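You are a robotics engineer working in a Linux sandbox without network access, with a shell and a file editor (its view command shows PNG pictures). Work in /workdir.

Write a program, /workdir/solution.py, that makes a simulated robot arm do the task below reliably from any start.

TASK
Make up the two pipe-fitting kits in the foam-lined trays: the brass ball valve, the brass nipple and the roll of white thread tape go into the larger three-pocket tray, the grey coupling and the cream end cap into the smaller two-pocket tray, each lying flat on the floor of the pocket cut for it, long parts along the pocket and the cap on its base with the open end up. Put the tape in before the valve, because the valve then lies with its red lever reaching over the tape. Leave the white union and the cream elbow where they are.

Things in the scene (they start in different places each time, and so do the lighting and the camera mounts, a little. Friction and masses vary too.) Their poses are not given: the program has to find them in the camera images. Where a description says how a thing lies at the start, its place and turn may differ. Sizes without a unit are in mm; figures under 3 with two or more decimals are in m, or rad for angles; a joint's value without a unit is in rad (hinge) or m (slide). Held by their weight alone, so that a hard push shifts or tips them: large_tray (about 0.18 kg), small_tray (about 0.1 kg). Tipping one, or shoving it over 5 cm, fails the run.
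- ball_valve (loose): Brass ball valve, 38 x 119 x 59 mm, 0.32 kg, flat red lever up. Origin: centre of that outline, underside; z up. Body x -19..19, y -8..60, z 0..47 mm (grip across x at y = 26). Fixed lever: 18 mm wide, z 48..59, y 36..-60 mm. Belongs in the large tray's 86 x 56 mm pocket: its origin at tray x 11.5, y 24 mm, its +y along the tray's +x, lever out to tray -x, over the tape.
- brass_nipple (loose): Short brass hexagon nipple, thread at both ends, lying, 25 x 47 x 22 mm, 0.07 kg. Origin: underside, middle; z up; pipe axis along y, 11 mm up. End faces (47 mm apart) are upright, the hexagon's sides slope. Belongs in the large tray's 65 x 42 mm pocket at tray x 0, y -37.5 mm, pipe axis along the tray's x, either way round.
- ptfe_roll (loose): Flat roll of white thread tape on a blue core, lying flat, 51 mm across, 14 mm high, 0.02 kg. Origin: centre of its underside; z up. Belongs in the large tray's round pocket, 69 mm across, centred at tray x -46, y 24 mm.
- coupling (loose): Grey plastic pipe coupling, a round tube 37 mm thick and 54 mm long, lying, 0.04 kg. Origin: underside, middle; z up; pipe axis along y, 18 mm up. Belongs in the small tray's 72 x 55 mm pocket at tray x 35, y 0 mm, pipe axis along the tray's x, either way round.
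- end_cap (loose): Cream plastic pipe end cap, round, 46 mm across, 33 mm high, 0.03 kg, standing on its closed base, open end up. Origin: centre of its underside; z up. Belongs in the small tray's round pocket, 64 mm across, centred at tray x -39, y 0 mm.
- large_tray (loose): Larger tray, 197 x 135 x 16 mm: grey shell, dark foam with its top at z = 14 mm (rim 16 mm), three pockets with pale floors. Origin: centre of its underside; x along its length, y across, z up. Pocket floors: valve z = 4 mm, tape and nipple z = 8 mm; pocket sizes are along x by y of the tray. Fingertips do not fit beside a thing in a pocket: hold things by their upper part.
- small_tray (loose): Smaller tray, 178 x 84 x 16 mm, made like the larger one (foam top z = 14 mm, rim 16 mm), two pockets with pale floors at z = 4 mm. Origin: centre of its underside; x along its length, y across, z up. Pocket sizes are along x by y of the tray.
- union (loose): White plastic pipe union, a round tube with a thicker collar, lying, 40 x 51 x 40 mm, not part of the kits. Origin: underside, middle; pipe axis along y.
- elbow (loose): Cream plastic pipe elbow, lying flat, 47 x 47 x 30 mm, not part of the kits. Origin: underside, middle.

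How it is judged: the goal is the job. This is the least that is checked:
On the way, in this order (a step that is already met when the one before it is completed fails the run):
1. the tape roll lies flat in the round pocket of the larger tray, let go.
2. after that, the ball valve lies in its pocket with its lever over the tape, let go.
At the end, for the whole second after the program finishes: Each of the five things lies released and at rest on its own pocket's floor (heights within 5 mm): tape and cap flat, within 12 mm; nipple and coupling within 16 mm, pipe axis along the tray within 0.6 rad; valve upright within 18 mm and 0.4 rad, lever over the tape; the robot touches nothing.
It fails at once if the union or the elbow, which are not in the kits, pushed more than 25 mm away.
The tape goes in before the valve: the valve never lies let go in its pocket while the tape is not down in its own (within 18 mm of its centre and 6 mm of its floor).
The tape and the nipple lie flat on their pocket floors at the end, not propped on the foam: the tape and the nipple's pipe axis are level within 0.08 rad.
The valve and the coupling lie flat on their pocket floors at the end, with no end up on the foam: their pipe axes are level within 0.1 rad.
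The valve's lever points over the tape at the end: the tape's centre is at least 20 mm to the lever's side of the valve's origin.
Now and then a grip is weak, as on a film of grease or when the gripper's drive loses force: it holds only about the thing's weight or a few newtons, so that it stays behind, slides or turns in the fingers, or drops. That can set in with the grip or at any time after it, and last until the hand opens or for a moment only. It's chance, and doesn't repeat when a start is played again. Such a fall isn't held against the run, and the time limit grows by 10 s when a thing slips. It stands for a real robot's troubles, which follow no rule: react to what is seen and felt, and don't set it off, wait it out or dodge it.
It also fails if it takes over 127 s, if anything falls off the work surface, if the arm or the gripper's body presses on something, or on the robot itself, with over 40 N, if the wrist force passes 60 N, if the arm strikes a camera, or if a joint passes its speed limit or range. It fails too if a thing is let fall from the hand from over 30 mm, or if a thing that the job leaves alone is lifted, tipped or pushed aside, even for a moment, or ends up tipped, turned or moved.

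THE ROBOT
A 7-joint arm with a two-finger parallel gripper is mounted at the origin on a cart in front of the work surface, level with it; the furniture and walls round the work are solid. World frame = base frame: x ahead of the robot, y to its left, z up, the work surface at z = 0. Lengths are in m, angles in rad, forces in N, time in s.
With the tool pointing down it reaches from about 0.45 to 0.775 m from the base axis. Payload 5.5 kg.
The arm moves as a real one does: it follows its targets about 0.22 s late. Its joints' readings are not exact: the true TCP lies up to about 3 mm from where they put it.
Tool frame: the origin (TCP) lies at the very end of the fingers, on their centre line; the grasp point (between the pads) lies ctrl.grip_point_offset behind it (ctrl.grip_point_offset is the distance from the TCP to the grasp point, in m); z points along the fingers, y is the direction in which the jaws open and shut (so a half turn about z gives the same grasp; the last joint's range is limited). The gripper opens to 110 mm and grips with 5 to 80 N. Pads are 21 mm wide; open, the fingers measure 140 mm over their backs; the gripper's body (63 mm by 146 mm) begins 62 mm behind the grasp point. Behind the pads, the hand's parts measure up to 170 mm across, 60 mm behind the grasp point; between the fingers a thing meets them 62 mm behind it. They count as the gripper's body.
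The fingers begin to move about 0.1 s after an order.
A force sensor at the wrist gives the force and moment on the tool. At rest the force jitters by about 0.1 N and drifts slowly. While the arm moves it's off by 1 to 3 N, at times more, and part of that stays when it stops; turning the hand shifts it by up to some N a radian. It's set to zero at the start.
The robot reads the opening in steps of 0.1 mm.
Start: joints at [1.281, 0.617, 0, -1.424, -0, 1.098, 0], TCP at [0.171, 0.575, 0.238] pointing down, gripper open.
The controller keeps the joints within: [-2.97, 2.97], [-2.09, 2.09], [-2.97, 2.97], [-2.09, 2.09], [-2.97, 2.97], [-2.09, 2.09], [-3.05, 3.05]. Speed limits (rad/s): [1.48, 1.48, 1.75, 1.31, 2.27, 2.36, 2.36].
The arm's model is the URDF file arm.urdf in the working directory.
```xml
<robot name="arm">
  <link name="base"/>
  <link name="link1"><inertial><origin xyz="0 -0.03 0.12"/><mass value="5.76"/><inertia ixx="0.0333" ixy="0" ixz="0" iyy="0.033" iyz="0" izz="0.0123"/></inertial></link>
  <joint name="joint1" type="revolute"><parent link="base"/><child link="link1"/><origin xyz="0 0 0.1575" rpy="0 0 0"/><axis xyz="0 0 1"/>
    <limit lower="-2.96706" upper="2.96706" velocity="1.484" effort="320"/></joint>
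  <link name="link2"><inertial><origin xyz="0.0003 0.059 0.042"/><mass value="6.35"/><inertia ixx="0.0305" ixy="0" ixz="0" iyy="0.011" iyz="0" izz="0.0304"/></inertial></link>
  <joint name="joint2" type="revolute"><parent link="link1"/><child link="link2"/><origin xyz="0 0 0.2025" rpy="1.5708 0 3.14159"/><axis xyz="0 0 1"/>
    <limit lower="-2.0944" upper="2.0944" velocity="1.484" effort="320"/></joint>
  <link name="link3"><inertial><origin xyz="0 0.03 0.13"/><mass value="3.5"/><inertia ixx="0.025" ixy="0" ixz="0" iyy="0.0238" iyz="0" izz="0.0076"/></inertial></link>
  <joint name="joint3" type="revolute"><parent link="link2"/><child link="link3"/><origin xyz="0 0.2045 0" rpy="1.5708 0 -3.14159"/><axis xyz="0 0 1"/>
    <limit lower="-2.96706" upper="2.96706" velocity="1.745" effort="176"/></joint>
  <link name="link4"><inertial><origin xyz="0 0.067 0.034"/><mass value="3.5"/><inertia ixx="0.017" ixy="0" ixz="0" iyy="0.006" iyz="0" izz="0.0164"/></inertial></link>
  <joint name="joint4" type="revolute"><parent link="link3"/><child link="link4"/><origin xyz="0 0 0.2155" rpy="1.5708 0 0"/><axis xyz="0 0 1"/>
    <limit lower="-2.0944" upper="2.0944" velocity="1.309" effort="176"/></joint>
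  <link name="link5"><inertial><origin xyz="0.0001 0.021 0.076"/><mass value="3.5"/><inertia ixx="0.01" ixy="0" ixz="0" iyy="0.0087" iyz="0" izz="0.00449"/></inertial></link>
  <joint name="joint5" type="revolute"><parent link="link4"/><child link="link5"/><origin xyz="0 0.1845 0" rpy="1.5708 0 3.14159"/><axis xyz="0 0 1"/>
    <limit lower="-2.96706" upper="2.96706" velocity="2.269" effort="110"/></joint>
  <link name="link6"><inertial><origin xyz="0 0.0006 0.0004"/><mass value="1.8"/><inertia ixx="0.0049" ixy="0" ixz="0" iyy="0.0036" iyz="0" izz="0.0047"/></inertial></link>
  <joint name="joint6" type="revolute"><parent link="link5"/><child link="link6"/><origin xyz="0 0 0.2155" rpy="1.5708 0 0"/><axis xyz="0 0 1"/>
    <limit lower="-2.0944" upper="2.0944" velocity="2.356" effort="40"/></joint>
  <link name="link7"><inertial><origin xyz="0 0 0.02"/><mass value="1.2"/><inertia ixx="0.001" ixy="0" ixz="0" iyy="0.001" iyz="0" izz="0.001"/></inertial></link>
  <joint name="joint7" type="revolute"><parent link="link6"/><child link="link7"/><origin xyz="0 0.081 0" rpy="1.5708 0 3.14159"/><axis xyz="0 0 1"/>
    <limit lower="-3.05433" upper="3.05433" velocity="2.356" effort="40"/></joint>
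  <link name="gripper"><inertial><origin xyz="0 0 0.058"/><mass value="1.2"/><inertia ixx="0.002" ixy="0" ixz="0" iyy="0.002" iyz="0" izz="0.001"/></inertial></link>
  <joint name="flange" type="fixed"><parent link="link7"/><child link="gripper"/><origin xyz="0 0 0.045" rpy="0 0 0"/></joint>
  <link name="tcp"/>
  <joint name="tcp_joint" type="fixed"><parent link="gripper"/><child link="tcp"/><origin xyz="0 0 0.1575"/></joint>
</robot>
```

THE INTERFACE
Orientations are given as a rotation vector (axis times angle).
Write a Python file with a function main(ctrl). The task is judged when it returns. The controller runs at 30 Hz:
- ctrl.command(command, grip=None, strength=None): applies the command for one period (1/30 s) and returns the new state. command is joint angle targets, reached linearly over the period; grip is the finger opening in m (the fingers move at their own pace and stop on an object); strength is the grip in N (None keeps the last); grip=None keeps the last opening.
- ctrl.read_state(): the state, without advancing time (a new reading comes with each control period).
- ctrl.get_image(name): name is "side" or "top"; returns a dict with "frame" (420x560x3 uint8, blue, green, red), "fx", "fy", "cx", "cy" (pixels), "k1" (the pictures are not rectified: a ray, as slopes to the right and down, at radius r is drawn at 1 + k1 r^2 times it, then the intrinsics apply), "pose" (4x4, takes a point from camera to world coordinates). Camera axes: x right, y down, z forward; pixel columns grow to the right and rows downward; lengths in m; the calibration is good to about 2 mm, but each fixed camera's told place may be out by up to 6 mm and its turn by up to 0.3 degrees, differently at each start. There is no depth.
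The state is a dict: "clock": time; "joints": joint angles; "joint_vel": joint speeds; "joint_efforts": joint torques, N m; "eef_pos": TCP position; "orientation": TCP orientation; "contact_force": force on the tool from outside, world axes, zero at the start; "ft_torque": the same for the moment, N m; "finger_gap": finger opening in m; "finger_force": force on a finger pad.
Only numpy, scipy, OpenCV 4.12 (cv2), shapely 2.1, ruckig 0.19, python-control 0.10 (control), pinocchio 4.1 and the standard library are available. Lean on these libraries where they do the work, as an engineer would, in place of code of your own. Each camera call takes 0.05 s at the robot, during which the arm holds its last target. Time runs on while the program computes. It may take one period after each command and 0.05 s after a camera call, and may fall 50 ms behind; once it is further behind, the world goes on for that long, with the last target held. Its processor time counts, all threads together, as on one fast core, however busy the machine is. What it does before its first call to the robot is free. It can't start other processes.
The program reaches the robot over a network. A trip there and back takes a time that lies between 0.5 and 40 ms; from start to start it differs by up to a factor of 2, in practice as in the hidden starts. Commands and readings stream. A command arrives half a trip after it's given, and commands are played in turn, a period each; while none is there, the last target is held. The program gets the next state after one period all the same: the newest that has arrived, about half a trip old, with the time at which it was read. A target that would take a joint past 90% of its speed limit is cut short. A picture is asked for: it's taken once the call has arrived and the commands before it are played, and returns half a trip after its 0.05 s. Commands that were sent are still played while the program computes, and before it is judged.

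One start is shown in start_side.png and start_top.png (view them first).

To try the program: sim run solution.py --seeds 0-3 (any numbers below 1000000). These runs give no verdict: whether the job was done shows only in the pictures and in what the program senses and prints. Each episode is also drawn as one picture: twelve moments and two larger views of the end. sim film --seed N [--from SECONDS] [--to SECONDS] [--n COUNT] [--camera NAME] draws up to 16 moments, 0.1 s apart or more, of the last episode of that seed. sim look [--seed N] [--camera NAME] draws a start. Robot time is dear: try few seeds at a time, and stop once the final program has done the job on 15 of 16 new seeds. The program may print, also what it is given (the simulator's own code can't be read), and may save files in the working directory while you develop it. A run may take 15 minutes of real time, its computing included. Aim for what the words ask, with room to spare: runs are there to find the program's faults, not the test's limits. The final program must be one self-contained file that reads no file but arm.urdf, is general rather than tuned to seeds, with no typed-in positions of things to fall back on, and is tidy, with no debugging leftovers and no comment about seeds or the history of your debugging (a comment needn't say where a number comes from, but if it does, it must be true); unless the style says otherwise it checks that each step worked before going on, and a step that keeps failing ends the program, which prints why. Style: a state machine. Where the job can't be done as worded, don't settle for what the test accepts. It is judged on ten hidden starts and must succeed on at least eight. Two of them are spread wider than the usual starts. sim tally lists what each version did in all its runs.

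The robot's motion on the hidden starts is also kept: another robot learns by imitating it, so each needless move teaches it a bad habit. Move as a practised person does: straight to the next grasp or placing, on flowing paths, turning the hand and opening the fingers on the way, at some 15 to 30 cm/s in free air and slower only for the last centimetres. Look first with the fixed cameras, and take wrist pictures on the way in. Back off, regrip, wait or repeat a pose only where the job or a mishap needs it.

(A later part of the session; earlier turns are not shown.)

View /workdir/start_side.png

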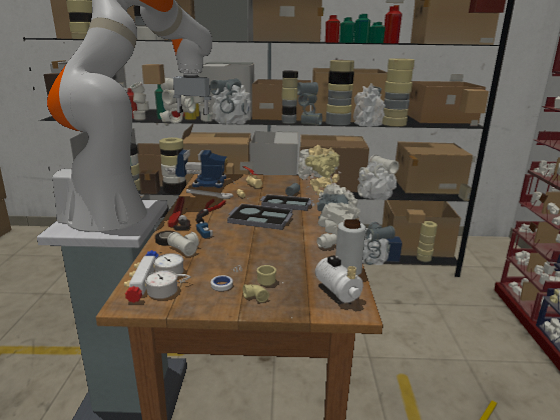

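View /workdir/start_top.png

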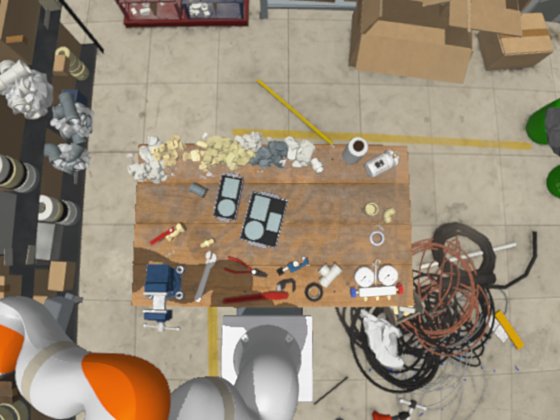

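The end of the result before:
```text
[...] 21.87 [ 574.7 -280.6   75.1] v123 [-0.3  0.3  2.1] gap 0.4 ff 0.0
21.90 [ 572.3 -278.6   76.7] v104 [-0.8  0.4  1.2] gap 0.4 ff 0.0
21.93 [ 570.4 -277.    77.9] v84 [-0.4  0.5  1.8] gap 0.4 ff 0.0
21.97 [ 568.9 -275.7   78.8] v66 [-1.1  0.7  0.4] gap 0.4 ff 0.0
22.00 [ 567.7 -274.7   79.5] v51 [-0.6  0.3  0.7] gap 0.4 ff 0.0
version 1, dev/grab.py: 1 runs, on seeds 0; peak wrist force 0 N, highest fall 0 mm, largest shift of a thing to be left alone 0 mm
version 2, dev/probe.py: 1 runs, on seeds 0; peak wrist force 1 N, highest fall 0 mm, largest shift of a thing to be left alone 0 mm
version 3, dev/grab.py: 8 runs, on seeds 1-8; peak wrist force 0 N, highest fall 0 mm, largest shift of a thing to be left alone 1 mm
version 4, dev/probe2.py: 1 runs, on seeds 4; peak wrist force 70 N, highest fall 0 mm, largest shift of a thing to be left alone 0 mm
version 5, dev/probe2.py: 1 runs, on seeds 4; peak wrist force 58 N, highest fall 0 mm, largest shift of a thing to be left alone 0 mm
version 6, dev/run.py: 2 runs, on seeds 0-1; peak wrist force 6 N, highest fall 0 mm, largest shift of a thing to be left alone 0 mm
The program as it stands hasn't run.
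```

```bash
cd /workdir; sim run dev/run.py --seeds 2-9 | grep -v -e peaks -e printed -e drawn
```

```text
seed 2: ran (36.43 s, 0.92 s of it while the program computed)
      3.1 coupling m0.77 [0.465 0.422 0.013 1.37 ] [ 0.591 -0.204  0.019 -0.219] open 61 gap 36.5 cost 1.9
       check coupling True m0.62 [ 1.9 -2. ] turn 0.09
      8.8 tape m0.70 [ 0.572 -0.349  0.007 -0.262] [ 0.458  0.104  0.018 -0.262] open 75 gap 49.6 cost 0.7
       check tape True m0.64 [-2.6 -2.6] turn 0.00
     14.2 nipple m0.81 [ 0.549 -0.097  0.009  1.199] [0.49  0.035 0.019 1.367] open 71 gap 46.9 cost 1.6
       check nipple True m0.80 [-0.2  1.5] turn -0.00
     18.7 end cap m0.87 [0.477 0.338 0.015 2.356] [ 0.519 -0.188  0.021  2.356] open 70 gap 45.3 cost 1.2
       check end cap True m0.83 [3.1 6.9] turn 0.00
     25.0 valve m0.71 [0.581 0.178 0.013 2.936] [ 0.539  0.087  0.019 -0.204] open 54 gap 36.9 cost 5.0
       move Stop.SLIPPED 25.8083 [0.578 0.173 0.068 2.76 ] goal [ 0.539  0.087  0.019 -0.204] gap 0.00044
     25.8 s: the valve slipped in the jaws
       check tape True m0.31 [-2.5 -3. ] turn 0.00
       check nipple True m0.74 [-0.   1.4] turn -0.02
       check end cap True m0.84 [2.9 6.8] turn 0.00
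       check coupling True m0.62 [ 2.2 -1.2] turn 0.08
       found ('valve', array([0.606, 0.173, 0.   ]), np.float64(1.35), 0.71)
     30.0 valve m0.71 [0.58  0.179 0.013 2.919] [ 0.539  0.087  0.019 -0.204] open 54 gap 36.9 cost 4.6
       check tape True m0.55 [-3.8 -3.3] turn 0.00
       check valve True m0.71 [-1.4  3.8] turn -0.00
     34.9 s: both kits are made up
    log 76932
seed 3: ran (31.53 s, 1.0 s of it while the program computed)
      4.0 coupling m0.78 [0.498 0.246 0.013 1.827] [0.543 0.104 0.019 2.967] open 61 gap 36.2 cost 1.8
       check coupling True m0.80 [-2.   3.7] turn -0.01
      9.1 tape m0.68 [ 0.645 -0.214  0.007  1.309] [ 0.477 -0.024  0.018  1.309] open 75 gap 49.3 cost 1.6
       check tape True m0.59 [-0.   1.6] turn 0.00
     13.7 nipple m0.78 [0.592 0.2   0.009 0.328] [ 0.525 -0.084  0.019  1.618] open 71 gap 46.9 cost 3.4
       check nipple True m0.68 [-0.2  1.6] turn -0.01
     18.6 end cap m0.87 [ 0.479 -0.345  0.015  1.833] [0.47  0.117 0.021 2.356] open 70 gap 45.2 cost 1.2
       check end cap True m0.82 [-4.8 -0.9] turn 0.00
     25.7 valve m0.66 [ 0.632  0.298  0.013 -1.619] [ 0.56  -0.02   0.019  0.047] open 62 gap 36.9 cost 15.5
       check tape True m0.50 [-0.1  1.7] turn 0.00
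       check end cap True m0.87 [-5.4 -1. ] turn 0.00
       check coupling True m0.81 [-2.3  4.1] turn -0.06
       check valve True m0.64 [-1.5  4.6] turn -0.02
     30.1 s: both kits are made up
    log 92182
seed 4: ran (40.95 s, 0.88 s of it while the program computed)
      5.8 end cap m0.85 [ 0.603 -0.256  0.015  1.833] [ 0.438 -0.14   0.021  1.833] open 70 gap 45.2 cost 1.1
       move Stop.SLIPPED 6.7417 [ 0.566 -0.23   0.054  1.833] goal [ 0.438 -0.14   0.021  1.833] gap 0.00044
      6.7 s: the end cap slipped in the jaws
       found ('end cap', array([ 0.606, -0.255,  0.   ]), np.float64(0.0), 0.86)
     10.6 nipple m0.80 [ 0.512 -0.457  0.009  1.215] [0.573 0.043 0.019 1.359] open 71 gap 46.9 cost 1.3
       check nipple True m0.72 [-1.9  1.2] turn -0.04
     16.3 end cap m0.86 [ 0.606 -0.255  0.015  1.833] [ 0.438 -0.14   0.021  1.833] open 70 gap 44.9 cost 1.1
       check end cap True m0.85 [-1.3  1.6] turn 0.00
     21.9 coupling m0.80 [ 0.623  0.291  0.013 -0.323] [ 0.511 -0.152  0.019 -0.161] open 61 gap 36.2 cost 12.2
       move Stop.TOUCHED 25.0333 [ 0.511 -0.152  0.02  -0.161] goal [ 0.511 -0.152  0.019 -0.161] gap 0.03586
     27.6 tape m0.45 [ 0.669 -0.127  0.007  0.262] [ 0.541  0.113  0.018 -0.262] open 95 gap 49.1 cost 12.8
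       check tape True m0.42 [-1.6 -0.6] turn 0.00
       check nipple True m0.69 [-1.9  1.2] turn -0.03
       check end cap True m0.85 [-1.7  1.8] turn 0.00
       check coupling True m0.80 [0.1 2.9] turn -0.02
     34.7 valve m0.74 [ 0.542  0.376  0.013 -1.801] [ 0.623  0.095  0.019 -0.211] open 54 gap 36.7 cost 18.1
       check tape True m0.38 [-3.2 -1.2] turn 0.00
       check valve True m0.71 [-2.2  4.2] turn 0.00
     39.5 s: both kits are made up
    log 92850
seed 5: ran (31.18 s, 0.59 s of it while the program computed)
      3.4 tape m0.64 [0.56  0.387 0.007 0.524] [ 0.472 -0.153  0.018  0.524] open 75 gap 49.2 cost 1.3
       check tape True m0.46 [-0.8 -0.1] turn 0.00
      9.0 end cap m0.85 [ 0.542 -0.377  0.015  0.524] [0.545 0.034 0.021 0.524] open 70 gap 45.1 cost 0.7
       check end cap True m0.85 [-3.1  0.5] turn 0.00
     14.1 nipple m0.75 [0.42  0.195 0.009 0.473] [ 0.511 -0.219  0.019  1.463] open 71 gap 46.9 cost 1.4
       check nipple True m0.63 [0.6 2.5] turn -0.03
     19.4 valve m0.65 [ 0.465 -0.425  0.013  1.235] [ 0.555 -0.162  0.019 -0.108] open 62 gap 36.7 cost 2.1
       check valve True m0.63 [-1.4  1.3] turn -0.01
     25.4 coupling m0.76 [ 0.62   0.293  0.013 -0.749] [ 0.617  0.017  0.019 -0.222] open 61 gap 36.5 cost 10.0
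       move Stop.TOUCHED 28.0583 [ 0.617  0.017  0.02  -0.222] goal [ 0.617  0.017  0.019 -0.222] gap 0.035750000000000004
       check end cap True m0.86 [-1.7  0.1] turn 0.00
       check coupling True m0.74 [-6.4  2.7] turn 0.01
     29.8 s: both kits are made up
    log 67269
seed 6: ran (29.93 s, 0.64 s of it while the program computed)
      3.1 tape m0.61 [0.526 0.288 0.007 1.833] [0.495 0.136 0.018 1.833] open 95 gap 49.1 cost 1.2
       check tape True m0.49 [0.4 1.3] turn 0.00
      7.8 nipple m0.69 [ 0.604 -0.12   0.009  2.446] [0.537 0.072 0.019 1.513] open 71 gap 46.9 cost 2.5
       check nipple True m0.65 [-1.7  1.2] turn 0.03
     12.9 coupling m0.79 [0.418 0.41  0.013 0.407] [ 0.504 -0.044  0.019  1.486] open 78 gap 54.3 cost 3.5
       check coupling True m0.77 [-0.4 -1. ] turn 0.02
     18.6 end cap m0.86 [ 0.397 -0.306  0.015  0.524] [ 0.43  -0.037  0.021  0.524] open 70 gap 45.1 cost 1.3
       check end cap True m0.85 [-1.9  0.6] turn 0.00
     23.6 valve m0.79 [ 0.588 -0.247  0.013  0.177] [0.578 0.131 0.019 3.083] open 62 gap 36.7 cost 3.6
       check valve True m0.72 [-2.   3.9] turn 0.01
     28.4 s: both kits are made up
    log 75050
seed 7: ran (34.46 s, 1.57 s of it while the program computed)
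      4.1 end cap m0.87 [0.447 0.412 0.015 1.571] [0.477 0.187 0.021 1.571] open 70 gap 45.1 cost 1.1
       check end cap True m0.87 [3.2 1.2] turn 0.00
      9.3 coupling m0.78 [ 0.55  -0.169  0.013  1.51 ] [0.55  0.199 0.019 0.162] open 61 gap 36.2 cost 1.7
       check coupling True m0.79 [-1.9 -3.5] turn 0.01
     15.3 nipple m0.81 [ 0.523 -0.281  0.009 -0.702] [ 0.519 -0.067  0.019 -1.699] open 71 gap 46.9 cost 1.9
       check nipple True m0.73 [-2.7  2. ] turn 0.01
     21.1 tape m0.66 [0.632 0.343 0.007 0.524] [0.481 0.    0.018 1.047] open 75 gap 49.8 cost 14.5
       check tape True m0.57 [-0.2  0.9] turn 0.00
       check end cap True m0.87 [1.8 0.7] turn 0.00
       check coupling True m0.79 [-1.2 -2.8] turn -0.02
     28.7 valve m0.73 [0.506 0.349 0.013 1.161] [ 0.564 -0.01   0.019 -0.128] open 62 gap 36.9 cost 2.6
       check tape True m0.50 [-0.3  1.2] turn 0.00
       check nipple True m0.74 [-2.4  1.6] turn -0.02
       check end cap True m0.87 [2.4 0.9] turn 0.00
       check coupling True m0.79 [-1.6 -2.6] turn 0.01
       check valve True m0.68 [-1.6 -1.9] turn -0.01
     33.0 s: both kits are made up
    log 91980
seed 8: ran (36.97 s, 1.22 s of it while the program computed)
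      3.9 nipple m0.77 [0.456 0.336 0.009 2.638] [0.503 0.021 0.019 1.714] open 71 gap 46.9 cost 2.1
       check nipple True m0.68 [-0.1  1.9] turn -0.01
      9.1 tape m0.66 [ 0.379 -0.306  0.007  0.785] [0.449 0.075 0.018 1.309] open 75 gap 49.4 cost 1.7
       check tape False m0.16 [-0.3  0.4] turn 0.00
     13.7 s: the tape is not seen lying in its pocket
     13.9 end cap m0.84 [0.531 0.218 0.015 1.309] [ 0.442 -0.209  0.021  1.309] open 70 gap 45.1 cost 0.7
       check nipple True m0.68 [-0.2  1.8] turn -0.00
       check end cap True m0.88 [6.3 2.8] turn 0.00
       found ('tape', array([0.451, 0.076, 0.008]), np.float64(0.0), 0.7)
     22.0 coupling m0.76 [0.564 0.314 0.013 0.654] [ 0.516 -0.213  0.019 -0.052] open 61 gap 36.2 cost 1.5
       check coupling True m0.69 [-1.7 -1.2] turn -0.01
     28.0 valve m0.68 [ 0.438 -0.479  0.013 -1.516] [0.532 0.087 0.019 0.143] open 62 gap 36.7 cost 3.1
       check tape False m0.17 [0.  1.5] turn 0.00
     33.0 s: the tape is not seen lying in its pocket
       check nipple True m0.71 [-0.6  2. ] turn -0.00
       check end cap True m0.82 [6.3 2.7] turn 0.00
       check coupling True m0.69 [-2.  -1.2] turn -0.01
       check valve True m0.72 [-1.2  0.6] turn 0.00
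       found ('tape', array([0.309, 0.34 , 0.   ]), np.float64(0.0), 0.0)
       check nipple True m0.66 [-0.3  1.9] turn 0.01
       check end cap True m0.83 [6.4 2.7] turn 0.00
       check coupling True m0.70 [-2.4 -1.4] turn -0.01
       check valve True m0.69 [-0.7  1.3] turn 0.01
       found ('tape', array([0.451, 0.076, 0.008]), np.float64(0.0), 0.62)
     35.5 s: both kits are made up
    log 66141
seed 9: ran (29.07 s, 0.3 s of it while the program computed)
      3.8 nipple m0.77 [0.626 0.158 0.007 0.06 ] [ 0.523 -0.159  0.018  0.136] open 49 gap 23.8 cost 5.5
       check nipple True m0.67 [0.2 1.1] turn -0.01
      8.5 tape m0.65 [ 0.468 -0.359  0.007  0.   ] [ 0.469 -0.105  0.018  0.   ] open 75 gap 49.1 cost 0.8
       check tape True m0.58 [-0.9 -0. ] turn 0.00
     12.8 end cap m0.84 [ 0.471 -0.258  0.015 -0.785] [ 0.518  0.025  0.021 -0.785] open 70 gap 45.4 cost 1.1
       check end cap True m0.83 [-6.4  2.4] turn 0.00
     17.9 valve m0.78 [ 0.537  0.306  0.013 -0.522] [ 0.552 -0.093  0.019  0.136] open 62 gap 36.7 cost 1.6
       check valve True m0.63 [-1.   3.4] turn -0.00
     23.4 coupling m0.81 [ 0.609 -0.315  0.013  0.347] [0.59  0.04  0.019 0.206] open 47 gap 36.2 cost 14.9
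       check tape True m0.54 [-0.5  1.1] turn 0.00
       check nipple True m0.67 [0.2 1.2] turn -0.01
       check end cap True m0.83 [-6.6  2.3] turn 0.00
       check coupling True m0.71 [-3.3 -2.3] turn -0.03
       check valve True m0.64 [-1.2  4.5] turn -0.01
     27.6 s: both kits are made up
    log 64871
8 run
```

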